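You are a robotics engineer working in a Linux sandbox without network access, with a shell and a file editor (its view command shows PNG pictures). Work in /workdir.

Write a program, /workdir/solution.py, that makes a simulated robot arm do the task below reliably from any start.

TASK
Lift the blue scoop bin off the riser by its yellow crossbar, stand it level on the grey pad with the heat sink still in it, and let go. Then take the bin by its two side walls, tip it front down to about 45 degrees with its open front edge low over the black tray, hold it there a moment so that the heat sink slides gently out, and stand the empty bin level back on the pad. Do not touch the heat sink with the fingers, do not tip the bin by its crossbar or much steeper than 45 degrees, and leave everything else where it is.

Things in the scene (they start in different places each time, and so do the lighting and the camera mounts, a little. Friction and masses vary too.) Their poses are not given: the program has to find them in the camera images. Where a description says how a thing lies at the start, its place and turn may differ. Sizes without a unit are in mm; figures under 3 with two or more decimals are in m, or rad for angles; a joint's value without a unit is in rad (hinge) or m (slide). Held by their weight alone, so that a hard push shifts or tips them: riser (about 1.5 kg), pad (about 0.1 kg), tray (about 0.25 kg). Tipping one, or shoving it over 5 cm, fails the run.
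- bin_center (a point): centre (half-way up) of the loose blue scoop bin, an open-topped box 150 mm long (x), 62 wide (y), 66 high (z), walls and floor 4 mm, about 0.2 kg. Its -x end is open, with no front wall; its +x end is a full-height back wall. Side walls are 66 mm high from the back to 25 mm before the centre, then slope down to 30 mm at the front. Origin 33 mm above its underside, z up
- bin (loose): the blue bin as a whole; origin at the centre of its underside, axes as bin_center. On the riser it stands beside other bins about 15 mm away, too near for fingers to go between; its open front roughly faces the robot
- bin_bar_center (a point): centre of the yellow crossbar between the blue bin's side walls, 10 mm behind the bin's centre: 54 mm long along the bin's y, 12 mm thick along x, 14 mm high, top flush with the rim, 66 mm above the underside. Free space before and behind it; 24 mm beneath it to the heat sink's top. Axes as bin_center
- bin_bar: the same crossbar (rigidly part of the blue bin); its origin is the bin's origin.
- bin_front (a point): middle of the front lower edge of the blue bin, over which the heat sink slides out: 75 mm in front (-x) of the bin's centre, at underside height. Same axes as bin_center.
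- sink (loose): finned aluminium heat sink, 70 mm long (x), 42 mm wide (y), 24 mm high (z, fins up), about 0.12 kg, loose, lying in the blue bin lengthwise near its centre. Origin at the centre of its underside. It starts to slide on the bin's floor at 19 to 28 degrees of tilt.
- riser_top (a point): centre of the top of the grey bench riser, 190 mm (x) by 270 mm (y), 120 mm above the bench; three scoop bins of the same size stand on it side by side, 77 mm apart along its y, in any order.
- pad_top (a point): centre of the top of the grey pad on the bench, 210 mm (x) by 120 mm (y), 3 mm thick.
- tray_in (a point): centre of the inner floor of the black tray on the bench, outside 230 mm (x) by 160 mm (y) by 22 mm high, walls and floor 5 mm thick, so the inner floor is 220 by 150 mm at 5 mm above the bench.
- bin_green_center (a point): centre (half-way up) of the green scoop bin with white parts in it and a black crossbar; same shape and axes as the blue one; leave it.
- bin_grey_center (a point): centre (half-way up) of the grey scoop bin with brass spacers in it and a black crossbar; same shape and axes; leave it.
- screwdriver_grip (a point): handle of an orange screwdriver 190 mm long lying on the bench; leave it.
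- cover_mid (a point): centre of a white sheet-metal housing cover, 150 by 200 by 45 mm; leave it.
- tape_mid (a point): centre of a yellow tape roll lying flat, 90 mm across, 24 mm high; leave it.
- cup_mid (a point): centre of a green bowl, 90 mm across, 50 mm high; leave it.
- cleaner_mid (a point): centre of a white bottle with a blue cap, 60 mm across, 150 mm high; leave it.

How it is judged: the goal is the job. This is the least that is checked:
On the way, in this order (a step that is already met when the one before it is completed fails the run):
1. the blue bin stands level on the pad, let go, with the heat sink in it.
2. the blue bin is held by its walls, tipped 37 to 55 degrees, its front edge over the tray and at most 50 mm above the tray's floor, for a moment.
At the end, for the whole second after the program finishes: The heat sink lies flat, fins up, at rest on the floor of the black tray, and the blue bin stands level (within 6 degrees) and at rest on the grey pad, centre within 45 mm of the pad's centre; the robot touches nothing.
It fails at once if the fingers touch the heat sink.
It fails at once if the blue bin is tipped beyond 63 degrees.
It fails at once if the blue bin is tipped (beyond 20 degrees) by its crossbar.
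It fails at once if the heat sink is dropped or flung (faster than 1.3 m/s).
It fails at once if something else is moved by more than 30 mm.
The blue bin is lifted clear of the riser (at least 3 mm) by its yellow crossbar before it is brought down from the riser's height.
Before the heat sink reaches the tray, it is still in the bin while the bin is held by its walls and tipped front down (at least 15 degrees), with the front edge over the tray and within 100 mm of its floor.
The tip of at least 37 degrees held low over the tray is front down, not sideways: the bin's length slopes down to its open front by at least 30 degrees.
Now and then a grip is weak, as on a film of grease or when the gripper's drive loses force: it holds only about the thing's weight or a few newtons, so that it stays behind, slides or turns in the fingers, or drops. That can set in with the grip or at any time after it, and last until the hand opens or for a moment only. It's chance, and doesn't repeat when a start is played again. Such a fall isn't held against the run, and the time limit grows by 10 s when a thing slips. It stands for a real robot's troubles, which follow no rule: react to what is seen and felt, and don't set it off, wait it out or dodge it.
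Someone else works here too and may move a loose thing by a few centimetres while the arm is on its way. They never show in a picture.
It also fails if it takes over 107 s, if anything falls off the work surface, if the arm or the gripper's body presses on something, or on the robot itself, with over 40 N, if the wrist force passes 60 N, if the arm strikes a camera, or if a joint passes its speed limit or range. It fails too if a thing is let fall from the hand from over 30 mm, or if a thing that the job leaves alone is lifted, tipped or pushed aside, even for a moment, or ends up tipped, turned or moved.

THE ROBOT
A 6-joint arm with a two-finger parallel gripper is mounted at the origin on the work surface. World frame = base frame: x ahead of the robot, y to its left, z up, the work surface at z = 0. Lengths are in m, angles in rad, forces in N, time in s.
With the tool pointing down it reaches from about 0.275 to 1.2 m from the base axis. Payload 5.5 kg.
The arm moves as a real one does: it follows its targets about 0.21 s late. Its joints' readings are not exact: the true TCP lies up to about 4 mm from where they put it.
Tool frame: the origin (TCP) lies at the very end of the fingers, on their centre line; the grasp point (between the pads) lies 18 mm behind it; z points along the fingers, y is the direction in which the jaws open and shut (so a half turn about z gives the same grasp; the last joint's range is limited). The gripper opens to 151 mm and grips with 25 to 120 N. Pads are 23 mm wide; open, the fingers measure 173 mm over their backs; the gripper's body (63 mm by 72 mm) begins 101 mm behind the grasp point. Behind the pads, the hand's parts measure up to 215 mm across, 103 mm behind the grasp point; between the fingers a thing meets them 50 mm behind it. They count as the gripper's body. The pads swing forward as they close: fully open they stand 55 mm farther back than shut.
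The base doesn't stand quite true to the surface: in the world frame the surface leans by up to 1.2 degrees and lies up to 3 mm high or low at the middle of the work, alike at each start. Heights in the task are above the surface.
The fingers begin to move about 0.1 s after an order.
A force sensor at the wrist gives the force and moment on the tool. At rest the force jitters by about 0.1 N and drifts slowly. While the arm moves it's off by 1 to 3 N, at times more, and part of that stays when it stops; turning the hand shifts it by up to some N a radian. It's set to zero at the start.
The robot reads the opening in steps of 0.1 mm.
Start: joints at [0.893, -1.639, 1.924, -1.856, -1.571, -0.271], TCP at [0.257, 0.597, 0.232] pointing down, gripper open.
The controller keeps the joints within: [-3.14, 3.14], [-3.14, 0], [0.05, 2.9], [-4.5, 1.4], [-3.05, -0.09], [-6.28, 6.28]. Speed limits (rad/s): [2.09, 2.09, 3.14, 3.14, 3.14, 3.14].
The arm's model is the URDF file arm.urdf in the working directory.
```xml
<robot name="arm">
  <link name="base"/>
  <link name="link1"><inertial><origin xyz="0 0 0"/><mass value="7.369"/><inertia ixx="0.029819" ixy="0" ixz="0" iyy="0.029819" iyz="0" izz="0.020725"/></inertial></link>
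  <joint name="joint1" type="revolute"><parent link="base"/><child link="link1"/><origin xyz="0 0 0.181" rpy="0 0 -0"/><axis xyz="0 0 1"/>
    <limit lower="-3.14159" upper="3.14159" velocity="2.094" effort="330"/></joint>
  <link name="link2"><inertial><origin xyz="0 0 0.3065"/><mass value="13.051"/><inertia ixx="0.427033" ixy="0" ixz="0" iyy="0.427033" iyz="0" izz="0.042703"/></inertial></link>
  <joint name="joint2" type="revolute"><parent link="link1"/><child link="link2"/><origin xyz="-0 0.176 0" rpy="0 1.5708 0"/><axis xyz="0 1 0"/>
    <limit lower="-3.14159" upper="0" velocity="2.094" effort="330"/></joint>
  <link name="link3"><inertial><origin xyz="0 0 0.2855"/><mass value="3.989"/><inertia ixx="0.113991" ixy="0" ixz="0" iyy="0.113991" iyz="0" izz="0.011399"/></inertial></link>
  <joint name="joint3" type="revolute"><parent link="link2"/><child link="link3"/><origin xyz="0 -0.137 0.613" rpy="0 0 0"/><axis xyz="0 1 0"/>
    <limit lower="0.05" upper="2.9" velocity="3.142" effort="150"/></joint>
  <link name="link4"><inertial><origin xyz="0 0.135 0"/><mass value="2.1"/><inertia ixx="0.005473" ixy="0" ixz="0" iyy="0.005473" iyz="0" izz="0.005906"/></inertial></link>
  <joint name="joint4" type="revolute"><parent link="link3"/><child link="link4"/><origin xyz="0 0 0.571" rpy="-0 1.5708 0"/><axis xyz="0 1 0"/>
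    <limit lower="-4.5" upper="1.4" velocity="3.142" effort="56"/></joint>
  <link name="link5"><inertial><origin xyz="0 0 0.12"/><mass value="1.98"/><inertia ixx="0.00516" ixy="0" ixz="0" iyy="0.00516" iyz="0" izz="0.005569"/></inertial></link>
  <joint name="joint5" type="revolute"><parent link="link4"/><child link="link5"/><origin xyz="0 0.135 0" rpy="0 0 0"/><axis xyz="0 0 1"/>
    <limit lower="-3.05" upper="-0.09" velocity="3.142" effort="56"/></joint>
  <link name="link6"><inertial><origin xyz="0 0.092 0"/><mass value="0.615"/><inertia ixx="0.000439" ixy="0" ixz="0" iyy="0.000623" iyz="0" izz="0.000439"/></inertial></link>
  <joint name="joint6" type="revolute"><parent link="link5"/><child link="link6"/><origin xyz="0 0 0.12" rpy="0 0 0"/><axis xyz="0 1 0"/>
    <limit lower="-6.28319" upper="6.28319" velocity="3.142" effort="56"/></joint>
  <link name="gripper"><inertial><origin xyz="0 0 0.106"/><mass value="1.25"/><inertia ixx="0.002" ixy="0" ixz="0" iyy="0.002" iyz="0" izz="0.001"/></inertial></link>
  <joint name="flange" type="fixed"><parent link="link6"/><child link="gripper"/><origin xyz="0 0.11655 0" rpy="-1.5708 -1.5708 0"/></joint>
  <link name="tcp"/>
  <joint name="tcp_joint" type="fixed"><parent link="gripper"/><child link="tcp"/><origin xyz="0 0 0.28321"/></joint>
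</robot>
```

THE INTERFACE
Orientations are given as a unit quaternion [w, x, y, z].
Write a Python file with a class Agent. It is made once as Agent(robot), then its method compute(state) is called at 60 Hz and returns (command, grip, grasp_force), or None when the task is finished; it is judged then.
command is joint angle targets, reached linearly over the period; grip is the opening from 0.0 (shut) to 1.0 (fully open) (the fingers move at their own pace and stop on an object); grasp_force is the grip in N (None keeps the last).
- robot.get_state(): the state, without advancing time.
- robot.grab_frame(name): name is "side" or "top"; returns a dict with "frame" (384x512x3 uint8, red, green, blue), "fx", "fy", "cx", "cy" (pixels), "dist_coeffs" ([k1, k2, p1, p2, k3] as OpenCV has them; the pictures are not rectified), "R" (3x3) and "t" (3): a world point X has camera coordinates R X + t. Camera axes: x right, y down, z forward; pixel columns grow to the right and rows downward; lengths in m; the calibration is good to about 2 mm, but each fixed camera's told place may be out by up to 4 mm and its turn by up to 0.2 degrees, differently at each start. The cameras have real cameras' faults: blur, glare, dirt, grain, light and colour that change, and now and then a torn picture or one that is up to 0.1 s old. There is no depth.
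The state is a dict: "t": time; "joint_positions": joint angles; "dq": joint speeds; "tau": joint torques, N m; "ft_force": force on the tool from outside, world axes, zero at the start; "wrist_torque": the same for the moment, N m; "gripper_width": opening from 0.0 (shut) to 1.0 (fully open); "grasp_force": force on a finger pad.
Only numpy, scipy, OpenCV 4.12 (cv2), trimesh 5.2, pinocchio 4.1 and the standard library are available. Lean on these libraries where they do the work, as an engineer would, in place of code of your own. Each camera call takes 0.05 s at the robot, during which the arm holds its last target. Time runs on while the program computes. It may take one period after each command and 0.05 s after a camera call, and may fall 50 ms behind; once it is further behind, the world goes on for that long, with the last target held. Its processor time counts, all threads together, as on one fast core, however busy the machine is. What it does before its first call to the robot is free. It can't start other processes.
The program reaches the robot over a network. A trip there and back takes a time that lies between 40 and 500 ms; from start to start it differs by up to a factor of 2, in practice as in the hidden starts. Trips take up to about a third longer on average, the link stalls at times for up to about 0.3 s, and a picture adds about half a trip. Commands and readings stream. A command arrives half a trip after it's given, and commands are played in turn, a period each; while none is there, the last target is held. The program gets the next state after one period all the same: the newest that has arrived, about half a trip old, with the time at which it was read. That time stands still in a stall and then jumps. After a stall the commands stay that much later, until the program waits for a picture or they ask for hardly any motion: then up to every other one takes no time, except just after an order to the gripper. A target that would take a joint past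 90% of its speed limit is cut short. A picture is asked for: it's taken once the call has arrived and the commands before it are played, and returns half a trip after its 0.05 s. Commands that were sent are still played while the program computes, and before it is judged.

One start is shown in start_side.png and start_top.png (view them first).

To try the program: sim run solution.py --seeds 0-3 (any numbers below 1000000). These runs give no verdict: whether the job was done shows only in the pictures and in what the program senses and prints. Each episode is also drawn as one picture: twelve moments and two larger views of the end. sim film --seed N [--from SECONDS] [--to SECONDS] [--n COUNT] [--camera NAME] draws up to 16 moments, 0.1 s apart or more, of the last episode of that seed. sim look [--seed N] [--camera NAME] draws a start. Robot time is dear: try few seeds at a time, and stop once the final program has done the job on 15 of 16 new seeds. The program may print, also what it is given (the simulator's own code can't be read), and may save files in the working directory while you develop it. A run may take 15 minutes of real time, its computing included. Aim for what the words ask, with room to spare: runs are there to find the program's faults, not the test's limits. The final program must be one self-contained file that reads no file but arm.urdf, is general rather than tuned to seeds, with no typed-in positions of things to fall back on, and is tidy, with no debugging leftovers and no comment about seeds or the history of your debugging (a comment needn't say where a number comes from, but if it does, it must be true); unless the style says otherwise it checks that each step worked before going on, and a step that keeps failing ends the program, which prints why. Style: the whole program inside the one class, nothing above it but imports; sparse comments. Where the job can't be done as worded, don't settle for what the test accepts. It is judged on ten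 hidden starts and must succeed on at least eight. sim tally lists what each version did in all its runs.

View /workdir/start_side.png

View /workdir/start_top.png

```bash
cd /workdir; ls -la; cat arm.urdf | head -5; sim --help; nproc; python -c "import cv2,pinocchio;print(cv2.__version__)"; python -c "import matplotlib"
```

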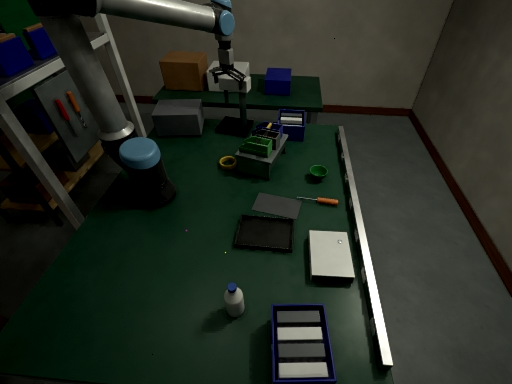

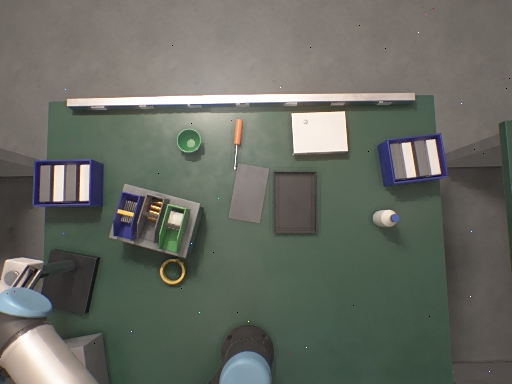

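```text
total 432
drwxr-xr-x  3 agent agent   4096 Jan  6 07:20 .
drwxr-xr-x 23 root  root    4096 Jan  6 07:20 ..
-rw-r--r--  1 agent agent   2863 Jan  1  1970 arm.urdf
drwxr-xr-x  2 agent agent   4096 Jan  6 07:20 pics
-rw-r--r--  1 agent agent 206842 Jan  1  1970 start_side.png
-rw-r--r--  1 agent agent 215461 Jan  1  1970 start_top.png
<robot name="arm">
  <link name="base"/>
  <link name="link1"><inertial><origin xyz="0 0 0"/><mass value="7.369"/><inertia ixx="0.029819" ixy="0" ixz="0" iyy="0.029819" iyz="0" izz="0.020725"/></inertial></link>
  <joint name="joint1" type="revolute"><parent link="base"/><child link="link1"/><origin xyz="0 0 0.181" rpy="0 0 -0"/><axis xyz="0 0 1"/>
    <limit lower="-3.14159" upper="3.14159" velocity="2.094" effort="330"/></joint>
usage: sim [-h] {run,look,film,tally} ...

positional arguments:
  {run,look,film,tally}

options:
  -h, --help            show this help message and exit
4
4.12.0
Traceback (most recent call last):
  File "<string>", line 1, in <module>
    import matplotlib
ModuleNotFoundError: No module named 'matplotlib'
```

```bash
cd /workdir; for c in run look film tally; do sim $c --help; done; ls pics; sim tally
```

```bash
cd /workdir; python -c "
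import cv2
a=cv2.imread('start_top.png');b=cv2.imread('start_side.png')
cv2.imwrite('/tmp/a.png',cv2.resize(a[150:290,90:330],None,fx=5,fy=5,interpolation=cv2.INTER_CUBIC))
cv2.imwrite('/tmp/b.png',cv2.resize(b[40:260,180:360],None,fx=5,fy=5,interpolation=cv2.INTER_CUBIC))"
```

View /tmp/a.png

View /tmp/b.png

```text
usage: sim run [-h] [--seeds SEEDS] [--film] program

positional arguments:
  program

options:
  -h, --help     show this help message and exit
  --seeds SEEDS
  --film
usage: sim look [-h] [--seed SEED] [--camera CAMERA]

options:
  -h, --help       show this help message and exit
  --seed SEED
  --camera CAMERA
usage: sim film [-h] [--seed SEED] [--from START] [--to STOP] [--n N]
                [--camera CAMERA]

options:
  -h, --help       show this help message and exit
  --seed SEED
  --from START
  --to STOP
  --n N
  --camera CAMERA
usage: sim tally [-h] [program]

positional arguments:
  program

options:
  -h, --help  show this help message and exit
no runs yet
```

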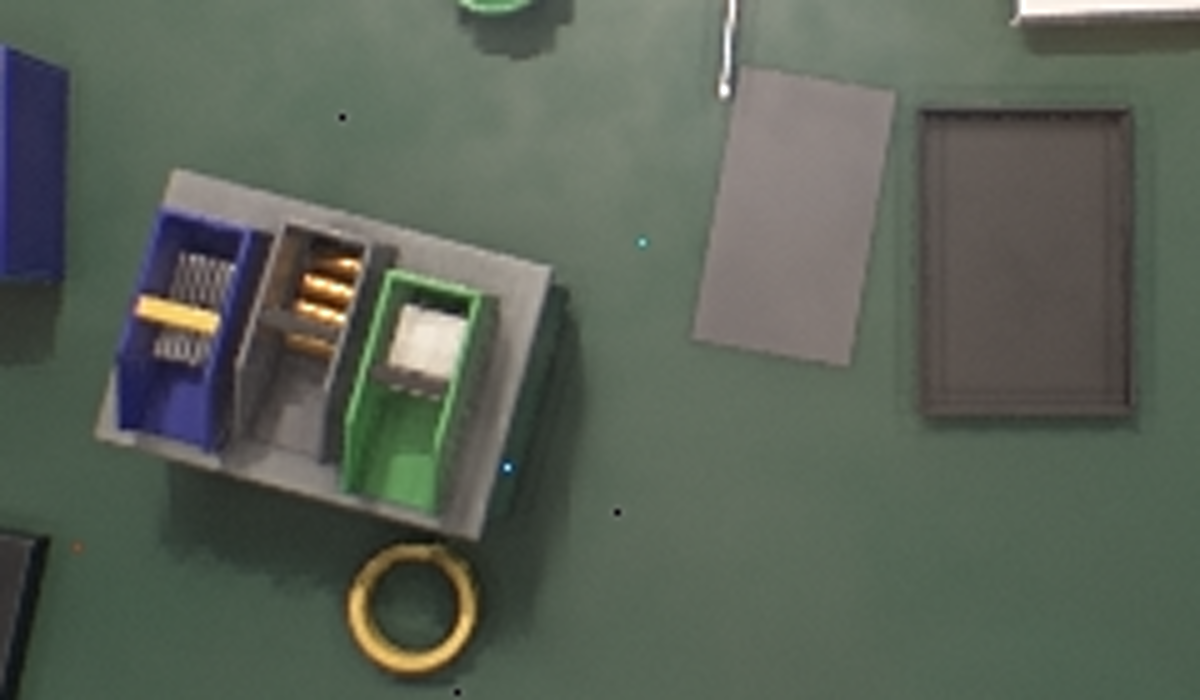

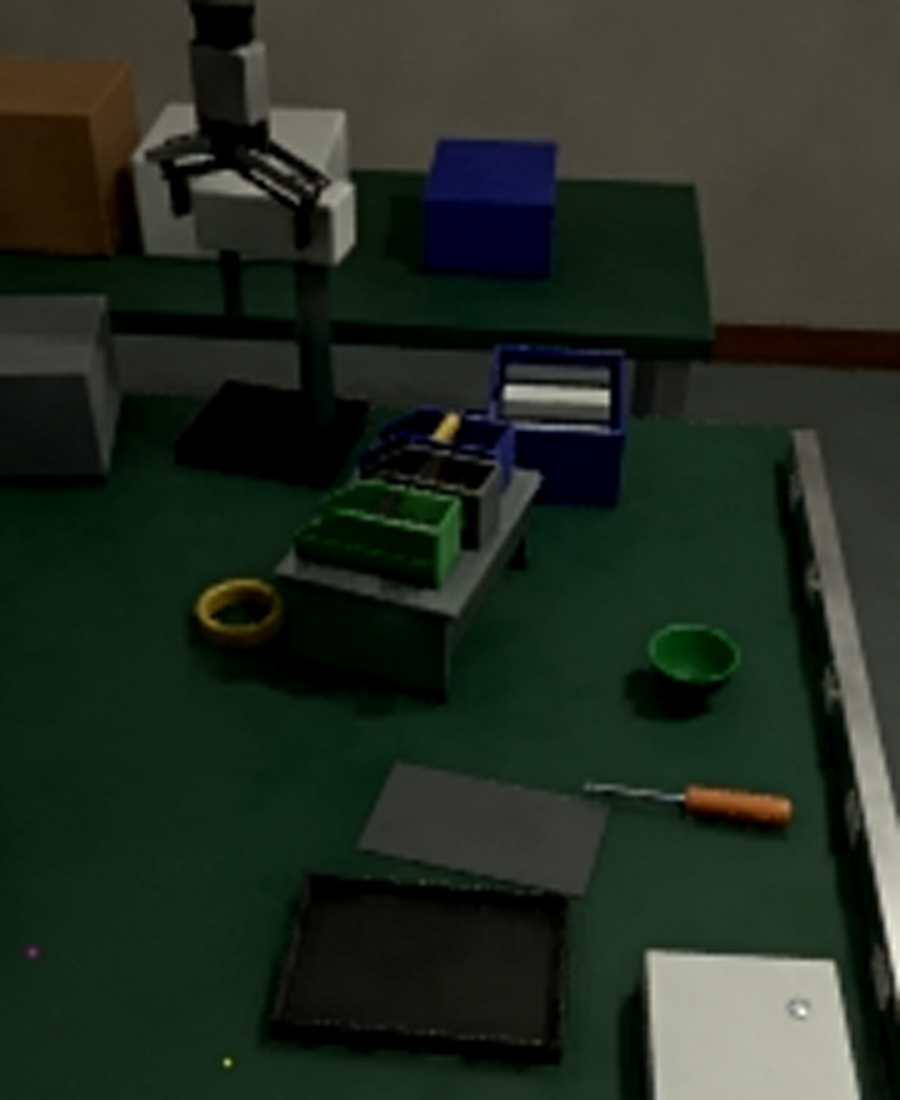

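```bash
cd /workdir; time sim look --seed 1; sim look --seed 2 --camera top; ls -la pics
```

```text
picture: /workdir/pics/look_1.png
picture: /workdir/pics/look_2.png
total 648
drwxr-xr-x 2 agent agent   4096 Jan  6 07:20 .
drwxr-xr-x 3 agent agent   4096 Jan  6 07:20 ..
-rw-r--r-- 1 agent agent 244340 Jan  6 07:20 look_1.png
-rw-r--r-- 1 agent agent 407999 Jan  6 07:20 look_2.png

real	0m1.430s
user	0m0.017s
sys	0m0.009s
```

View /workdir/pics/look_1.png

View /workdir/pics/look_2.png

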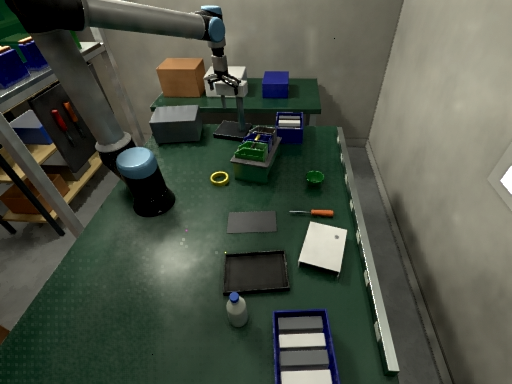

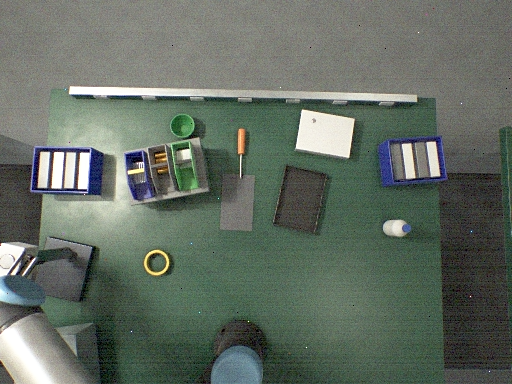

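```bash
cd /workdir; mkdir -p looks; for s in $(seq 0 39); do sim look --seed $s --camera top >/dev/null; cp pics/look_$s.png looks/top_$s.png; sim look --seed $s --camera side >/dev/null; cp pics/look_$s.png looks/side_$s.png; done; rm pics/look*; python -c "
import cv2,numpy as np
for k in range(2):
  ims=[cv2.imread(f'looks/top_{s}.png')[80:330,60:420] for s in range(20*k,20*k+20)]
  cv2.imwrite(f'/tmp/a{k}.png',np.vstack([np.hstack(ims[i:i+4]) for i in range(0,20,4)]))
ims=[cv2.imread(f'looks/side_{s}.png')[80:330,150:400] for s in range(24)]
cv2.imwrite('/tmp/b.png',np.vstack([np.hstack(ims[i:i+6]) for i in range(0,24,6)]))
"
```

View /tmp/a0.png

View /tmp/a1.png

View /tmp/b.png

```text
cp: cannot stat 'pics/look_0.png': No such file or directory
cp: cannot stat 'pics/look_0.png': No such file or directory
[ WARN:0@0.009] global loadsave.cpp:275 findDecoder imread_('looks/top_0.png'): can't open/read file: check file path/integrity
Traceback (most recent call last):
  File "<string>", line 4, in <module>
    ims=[cv2.imread(f'looks/top_{s}.png')[80:330,60:420] for s in range(20*k,20*k+20)]
         ~~~~~~~~~~~~~~~~~~~~~~~~~~~~~~~~^^^^^^^^^^^^^^^
TypeError: 'NoneType' object is not subscriptable
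```

```text
The path /tmp/a0.png does not exist. Please provide a valid path.
```

```text
The path /tmp/a1.png does not exist. Please provide a valid path.
```

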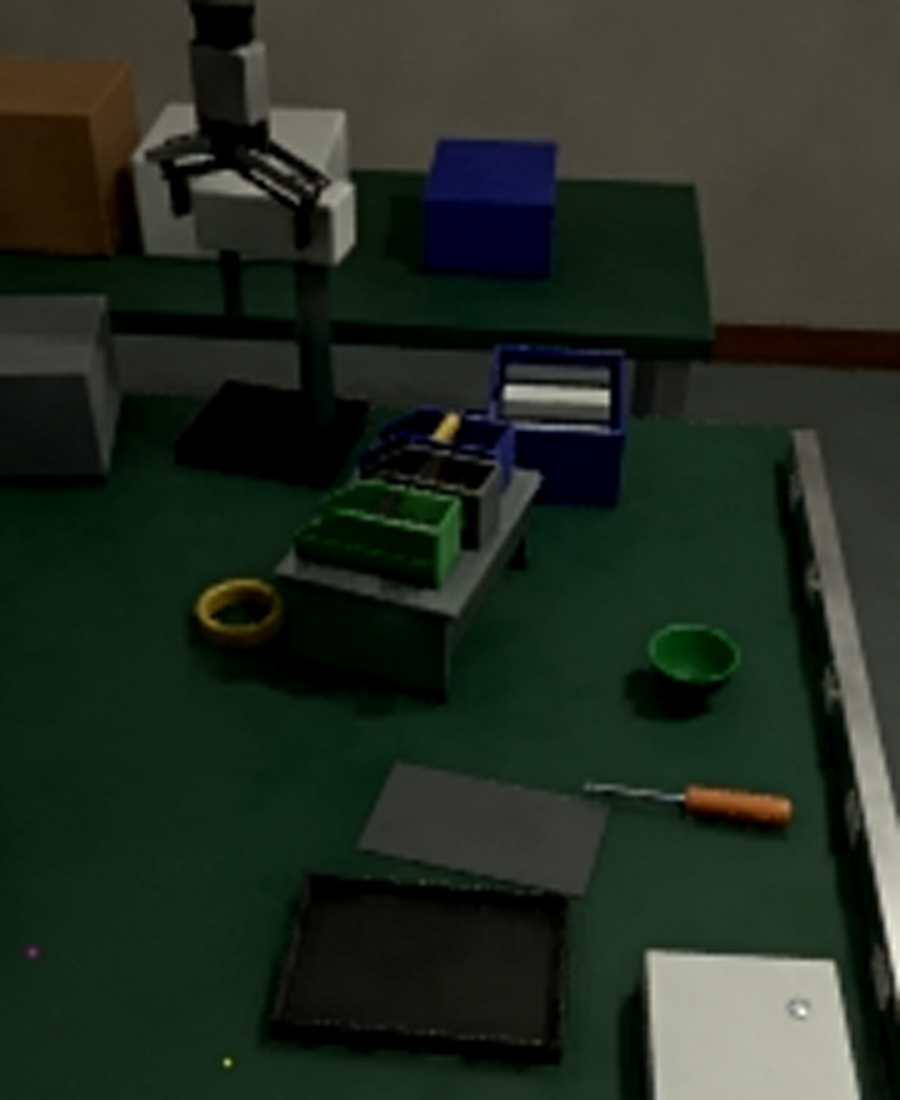

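```bash
cd /workdir; sim look --seed 0; sim look --seed 40 --camera top; cp pics/look_40.png looks/top_40.png;sim look --seed 40 --camera side; cp pics/look_40.png looks/side_40.png;  python -c "
import cv2,numpy as np
for k in range(2):
  ims=[cv2.imread(f'looks/top_{s}.png')[80:330,60:420] for s in range(20*k+1,20*k+21)]
  cv2.imwrite(f'/tmp/a{k}.png',np.vstack([np.hstack(ims[i:i+4]) for i in range(0,20,4)]))
ims=[cv2.imread(f'looks/side_{s}.png')[80:330,150:400] for s in range(1,25)]
cv2.imwrite('/tmp/b.png',np.vstack([np.hstack(ims[i:i+6]) for i in range(0,24,6)]))
"
```

View /tmp/a0.png

View /tmp/a1.png

View /tmp/b.png

```text
picture: /workdir/pics/look_83.png
picture: /workdir/pics/look_84.png
picture: /workdir/pics/look_85.png
cp: cannot stat 'pics/look_40.png': No such file or directory
cp: cannot stat 'pics/look_40.png': No such file or directory
[ WARN:0@0.313] global loadsave.cpp:275 findDecoder imread_('looks/top_40.png'): can't open/read file: check file path/integrity
Traceback (most recent call last):
  File "<string>", line 4, in <module>
    ims=[cv2.imread(f'looks/top_{s}.png')[80:330,60:420] for s in range(20*k+1,20*k+21)]
         ~~~~~~~~~~~~~~~~~~~~~~~~~~~~~~~~^^^^^^^^^^^^^^^
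TypeError: 'NoneType' object is not subscriptable
```

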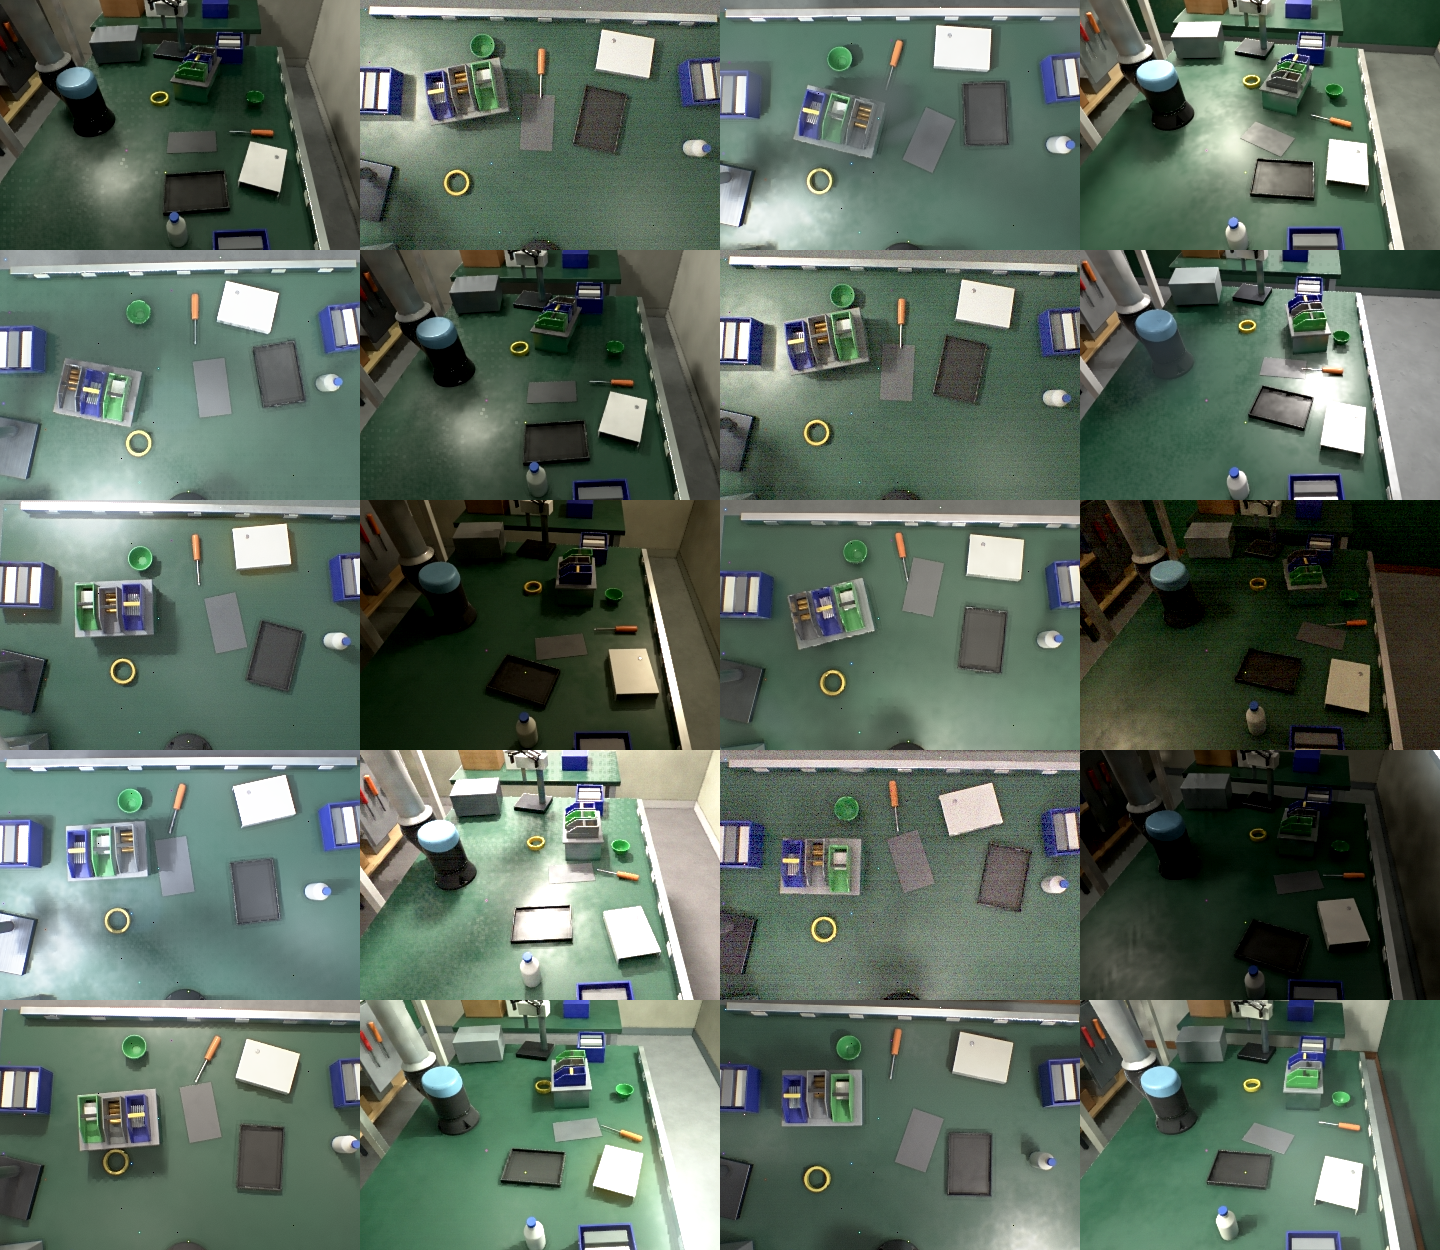

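```text
The path /tmp/a1.png does not exist. Please provide a valid path.
```

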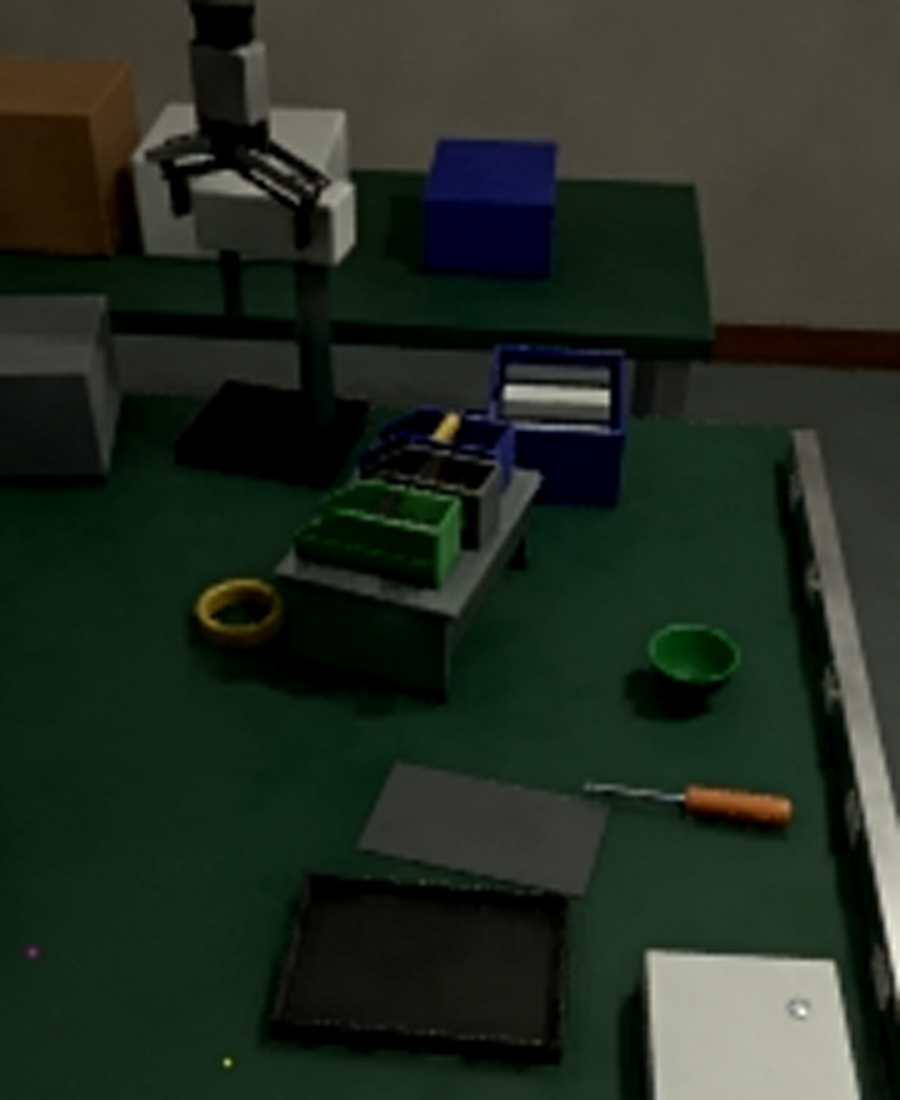

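```bash
cd /workdir; rm -rf looks pics/*; mkdir -p data; cat > cap.py <<'E'
import numpy as np, pickle, time, os
class Agent:
    def __init__(s, robot):
        s.r=robot; s.n=0
    def compute(s, st):
        out=[]
        for n in ['top']*4+['side']*3:
            f=s.r.grab_frame(n); f['name']=n; f['t_']=s.r.get_state()['t']; out.append(f)
        print([round(f['t_'],2) for f in out], st, out[0].keys())
        pickle.dump(out,open('/workdir/data/cap_%d.pkl'%time.time_ns(),'wb'))
        return None
E
time sim run cap.py --seeds 0-3; ls data pics; python -c "
import pickle,glob,numpy as np
np.set_printoptions(precision=4,suppress=True)
for p in sorted(glob.glob('data/*.pkl')):
  d=pickle.load(open(p,'rb'))
  for f in (d[0],d[-1]):
    R=np.array(f['R']);print(f['fx'],f['fy'],f['cx'],f['cy'],f['dist_coeffs'],-R.T@f['t'],R[2])
"
```

```text
seed 0: ran (3.23 s)
  peaks (forces smoothed over 0.04 s; joint_speed as a share of its limit): {'wrist_N': 0.04, 'joint_speed': 0.0}
  printed:
    [0.19, 0.47, 0.75, 1.02, 1.3, 1.57, 1.85] {'t': 0.0, 'joint_positions': array([ 0.89299001, -1.63870548,  1.92421916, -1.8562963 , -1.57080016,
           -0.27102632]), 'dq': array([ 0.00032217, -0.00022369, -0.00107128, -0.00058375, -0.00076322,
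            0.00017874]), 'tau': array([-9.37350456e-01, -3.95949821e+01, -4.73535808e+01, -4.57546578e+00,
           -4.75049057e-02,  5.55100821e-03]), 'ft_force': array([0., 0., 0.]), 'wrist_torque': array([-3.81250857e-05, -5.36432136e-04,  3.24493378e-04]), 'grasp_force': 0.0, 'gripper_width': 0.9998938992042441} dict_keys(['frame', 'fx', 'fy', 'cx', 'cy', 'dist_coeffs', 'R', 't', 'name', 't_'])
seed 1: ran (3.3 s)
  peaks (forces smoothed over 0.04 s; joint_speed as a share of its limit): {'wrist_N': 0.04, 'joint_speed': 0.0}
  printed:
    [0.22, 0.51, 0.79, 1.07, 1.36, 1.64, 1.93] {'t': 0.0, 'joint_positions': array([ 0.89300228, -1.63869424,  1.92420205, -1.85630851, -1.5707967 ,
           -0.27099388]), 'dq': array([-0.00051938,  0.00036954, -0.00089179, -0.00012792,  0.00157854,
            0.00124058]), 'tau': array([-9.34333291e-01, -3.96132269e+01, -4.73466946e+01, -4.57339954e+00,
           -3.21301038e-02,  1.29422375e-02]), 'ft_force': array([0., 0., 0.]), 'wrist_torque': array([0.00621755, 0.0041448 , 0.00234284]), 'grasp_force': 0.0, 'gripper_width': 0.9998938992042441} dict_keys(['frame', 'fx', 'fy', 'cx', 'cy', 'dist_coeffs', 'R', 't', 'name', 't_'])
seed 2: ran (3.11 s)
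  peaks (forces smoothed over 0.04 s; joint_speed as a share of its limit): {'wrist_N': 0.04, 'joint_speed': 0.0}
  printed:
    [0.19, 0.45, 0.7, 0.97, 1.23, 1.48, 1.73] {'t': 0.0, 'joint_positions': array([ 0.89301879, -1.63869382,  1.92420994, -1.85629745, -1.57081004,
           -0.27098404]), 'dq': array([-0.00067114, -0.00039026,  0.00092128,  0.00036181,  0.00098888,
           -0.00071609]), 'tau': array([-9.37300474e-01, -3.96254913e+01, -4.73541245e+01, -4.57574315e+00,
           -4.62424282e-02, -1.00366243e-02]), 'ft_force': array([0., 0., 0.]), 'wrist_torque': array([-9.54465003e-05,  9.03274683e-04,  6.81153524e-04]), 'grasp_force': 0.0, 'gripper_width': 0.9998938992042441} dict_keys(['frame', 'fx', 'fy', 'cx', 'cy', 'dist_coeffs', 'R', 't', 'name', 't_'])
seed 3: ran (3.38 s)
  peaks (forces smoothed over 0.04 s; joint_speed as a share of its limit): {'wrist_N': 0.04, 'joint_speed': 0.0}
  printed:
    [0.22, 0.51, 0.82, 1.12, 1.4, 1.71, 2.0] {'t': 0.0, 'joint_positions': array([ 0.89300689, -1.63869603,  1.92419769, -1.85629884, -1.57078019,
           -0.27100034]), 'dq': array([-8.71548692e-04,  7.63055981e-04,  2.80584252e-04,  6.04055178e-04,
            1.10853416e-05, -4.30306779e-04]), 'tau': array([-9.48945503e-01, -3.96460966e+01, -4.73572590e+01, -4.56013371e+00,
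           -3.96768569e-02, -2.00960802e-03]), 'ft_force': array([0., 0., 0.]), 'wrist_torque': array([-0.00489473,  0.00076665,  0.00373138]), 'grasp_force': 0.0, 'gripper_width': 0.9998938992042441} dict_keys(['frame', 'fx', 'fy', 'cx', 'cy', 'dist_coeffs', 'R', 't', 'name', 't_'])
4 run
data:
cap_1799220187163871904.pkl
cap_1799220187182852028.pkl
cap_1799220187233898264.pkl
cap_1799220187813165158.pkl

pics:
345.12 344.74666666666667 263.21733333333333 191.98 [-0.0546  0.0641  0.0003 -0.     -0.0207] [ 0.4643 -0.0414  1.2898] [ 0.0793 -0.0261 -0.9965]
277.776 277.776 269.6546666666666 194.47066666666666 [0. 0. 0. 0. 0.] [ 0.6373 -0.8894  0.9294] [-0.0617  0.7085 -0.7031]
345.12 344.74666666666667 263.21733333333333 191.98 [-0.0546  0.0641  0.0003 -0.     -0.0207] [ 0.4692 -0.0691  1.2641] [ 0.0752 -0.0038 -0.9972]
277.776 277.776 269.6546666666666 194.47066666666666 [0. 0. 0. 0. 0.] [ 0.6414 -0.9067  0.8938] [-0.0737  0.7347 -0.6744]
345.12 344.74666666666667 263.21733333333333 191.98 [-0.0546  0.0641  0.0003 -0.     -0.0207] [ 0.4776 -0.0583  1.2909] [ 0.0498  0.0102 -0.9987]
277.776 277.776 269.6546666666666 194.47066666666666 [0. 0. 0. 0. 0.] [ 0.621  -0.8848  0.8939] [-0.0699  0.7283 -0.6817]
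345.12 344.74666666666667 263.21733333333333 191.98 [-0.0546  0.0641  0.0003 -0.     -0.0207] [ 0.4546 -0.0593  1.287 ] [ 0.0846 -0.0016 -0.9964]
277.776 277.776 269.6546666666666 194.47066666666666 [0. 0. 0. 0. 0.] [ 0.6412 -0.8921  0.908 ] [-0.0753  0.727  -0.6825]

real	0m6.934s
user	0m0.031s
sys	0m0.010s
```

```bash
cd /workdir; mkdir -p looks; for s in $(seq 0 79); do for c in top side; do p=$(sim look --seed $s --camera $c | awk '{print $2}'); mv $p looks/${c}_$s.png; done; done; python -c "
import cv2,numpy as np
for k in range(2):
  ims=[cv2.imread(f'looks/top_{s}.png')[100:290,90:360] for s in range(40*k,40*k+40)]
  cv2.imwrite(f'/tmp/a{k}.png',np.vstack([np.hstack(ims[i:i+5]) for i in range(0,40,5)]))
"
cat > kin.py <<'E'
import pinocchio as pin, numpy as np
m=pin.buildModelFromUrdf('/workdir/arm.urdf');d=m.createData()
q=np.array([0.893,-1.639,1.924,-1.856,-1.571,-0.271])
pin.framesForwardKinematics(m,d,q)
np.set_printoptions(precision=3,suppress=True)
for i in range(1,7):print(d.oMi[i].translation)
print(d.oMf[m.getFrameId('tcp')])
E
python kin.py
```

View /tmp/a0.png

View /tmp/a1.png

```text
[0.    0.    0.181]
[-0.137  0.11   0.181]
[-0.057 -0.008  0.793]
[0.287 0.419 0.632]
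[0.182 0.503 0.632]
[0.257 0.597 0.632]
  R =
   0.395666    0.918395 0.000285138
   0.918395   -0.395666 2.37577e-05
0.000134638 0.000252469          -1
  p = 0.257246 0.596898 0.232296
```

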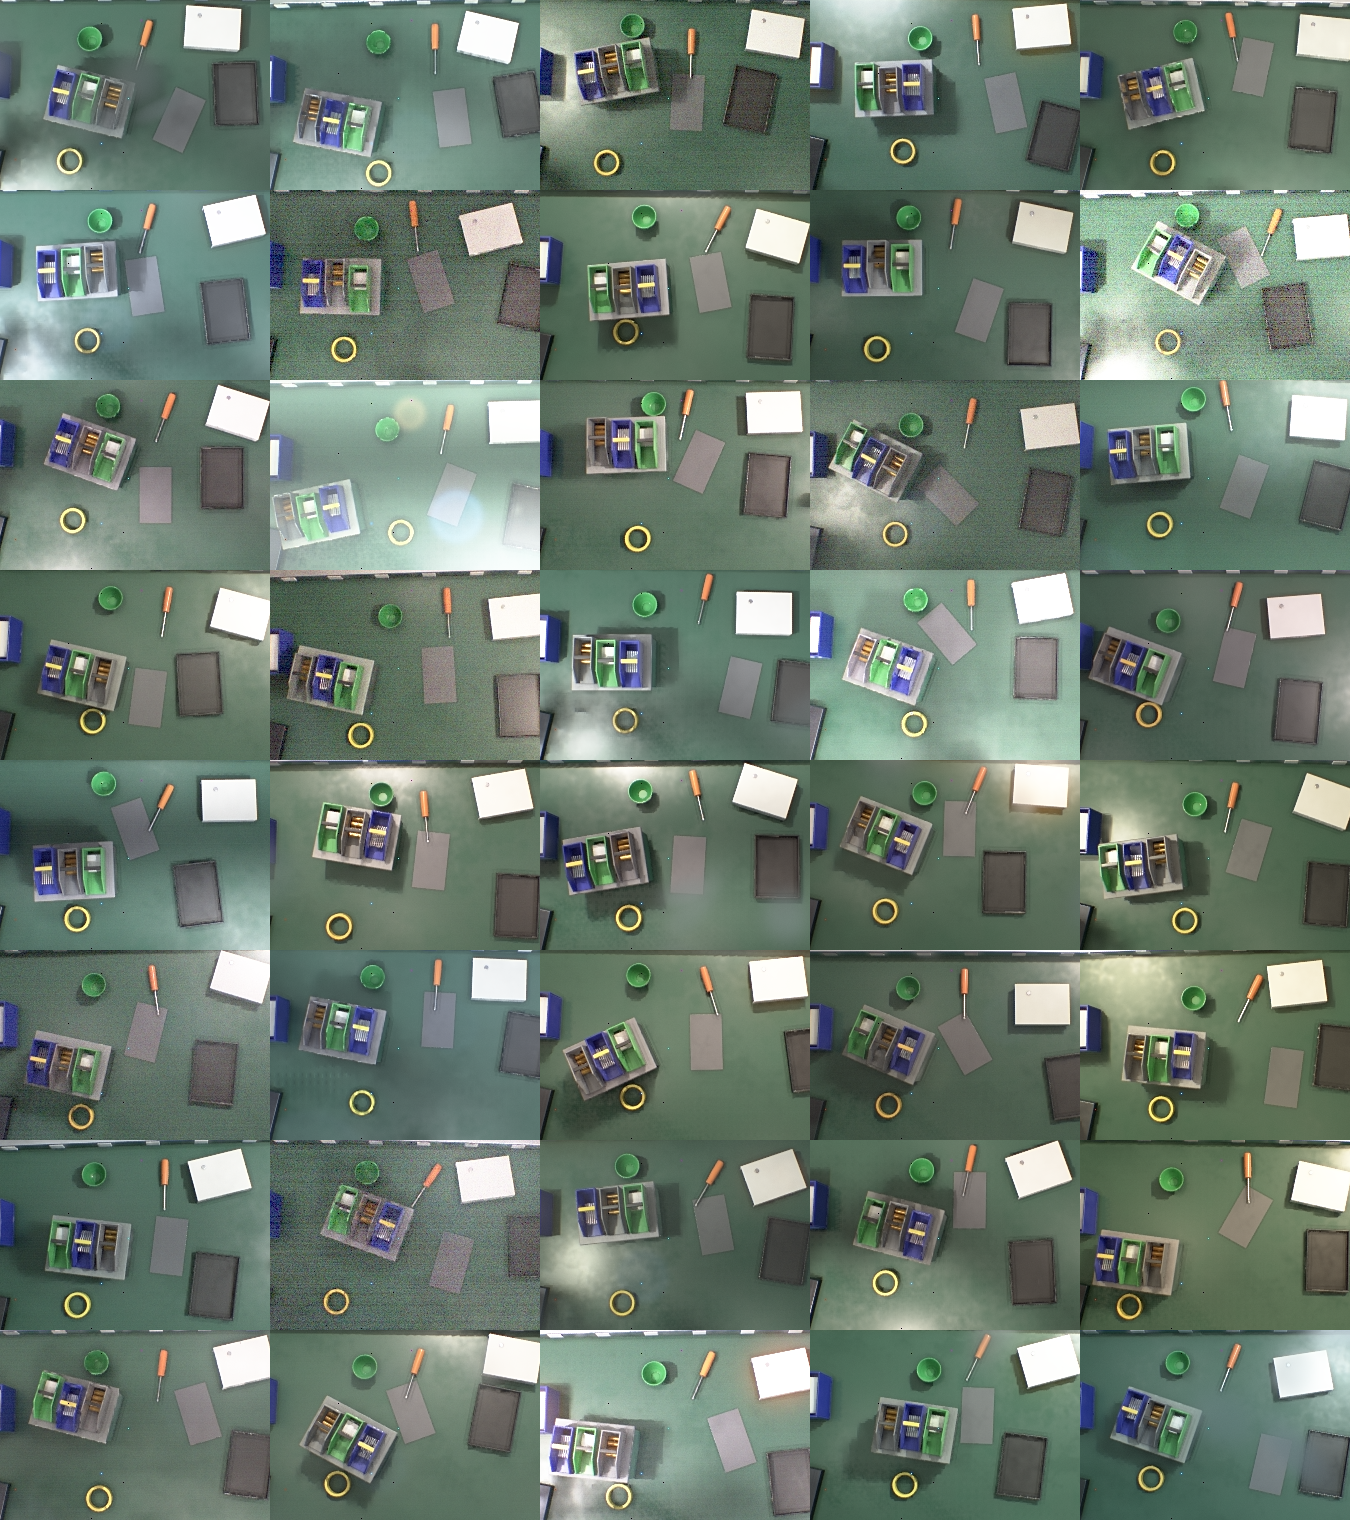

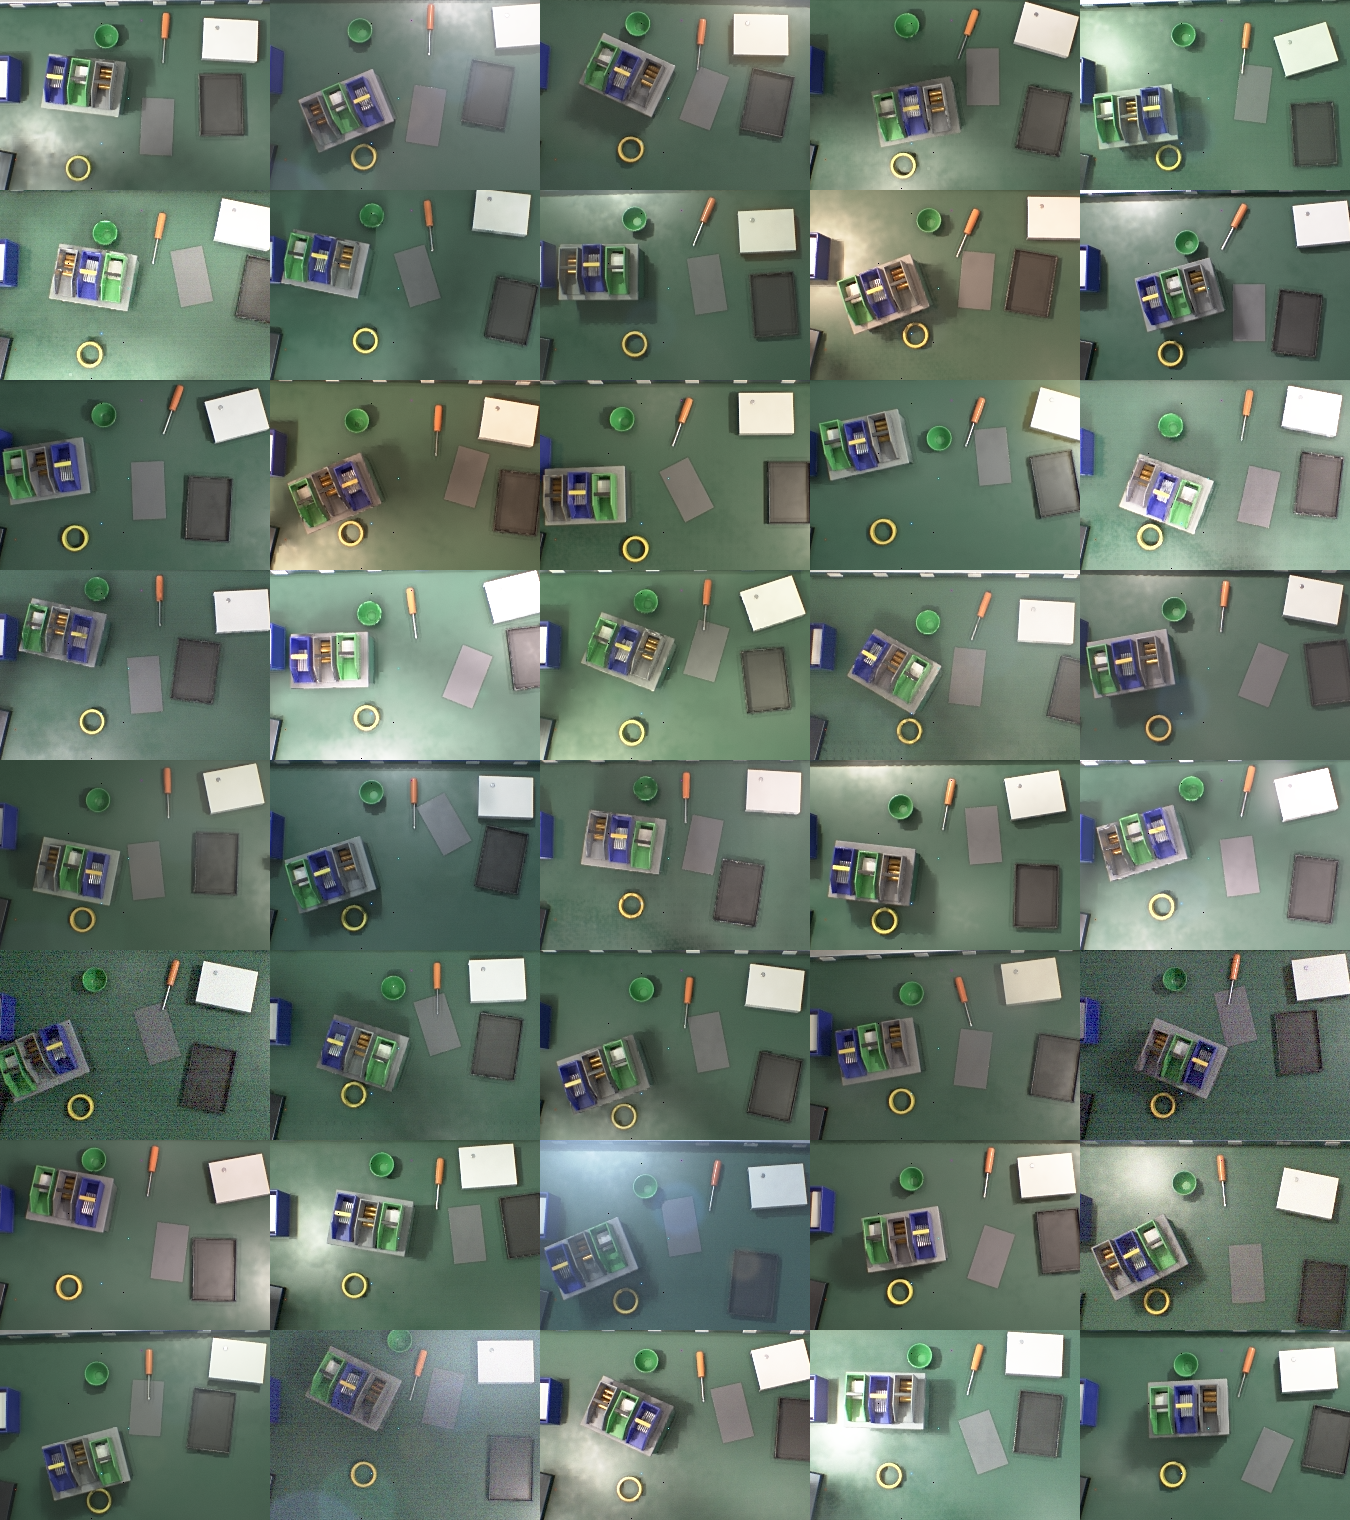

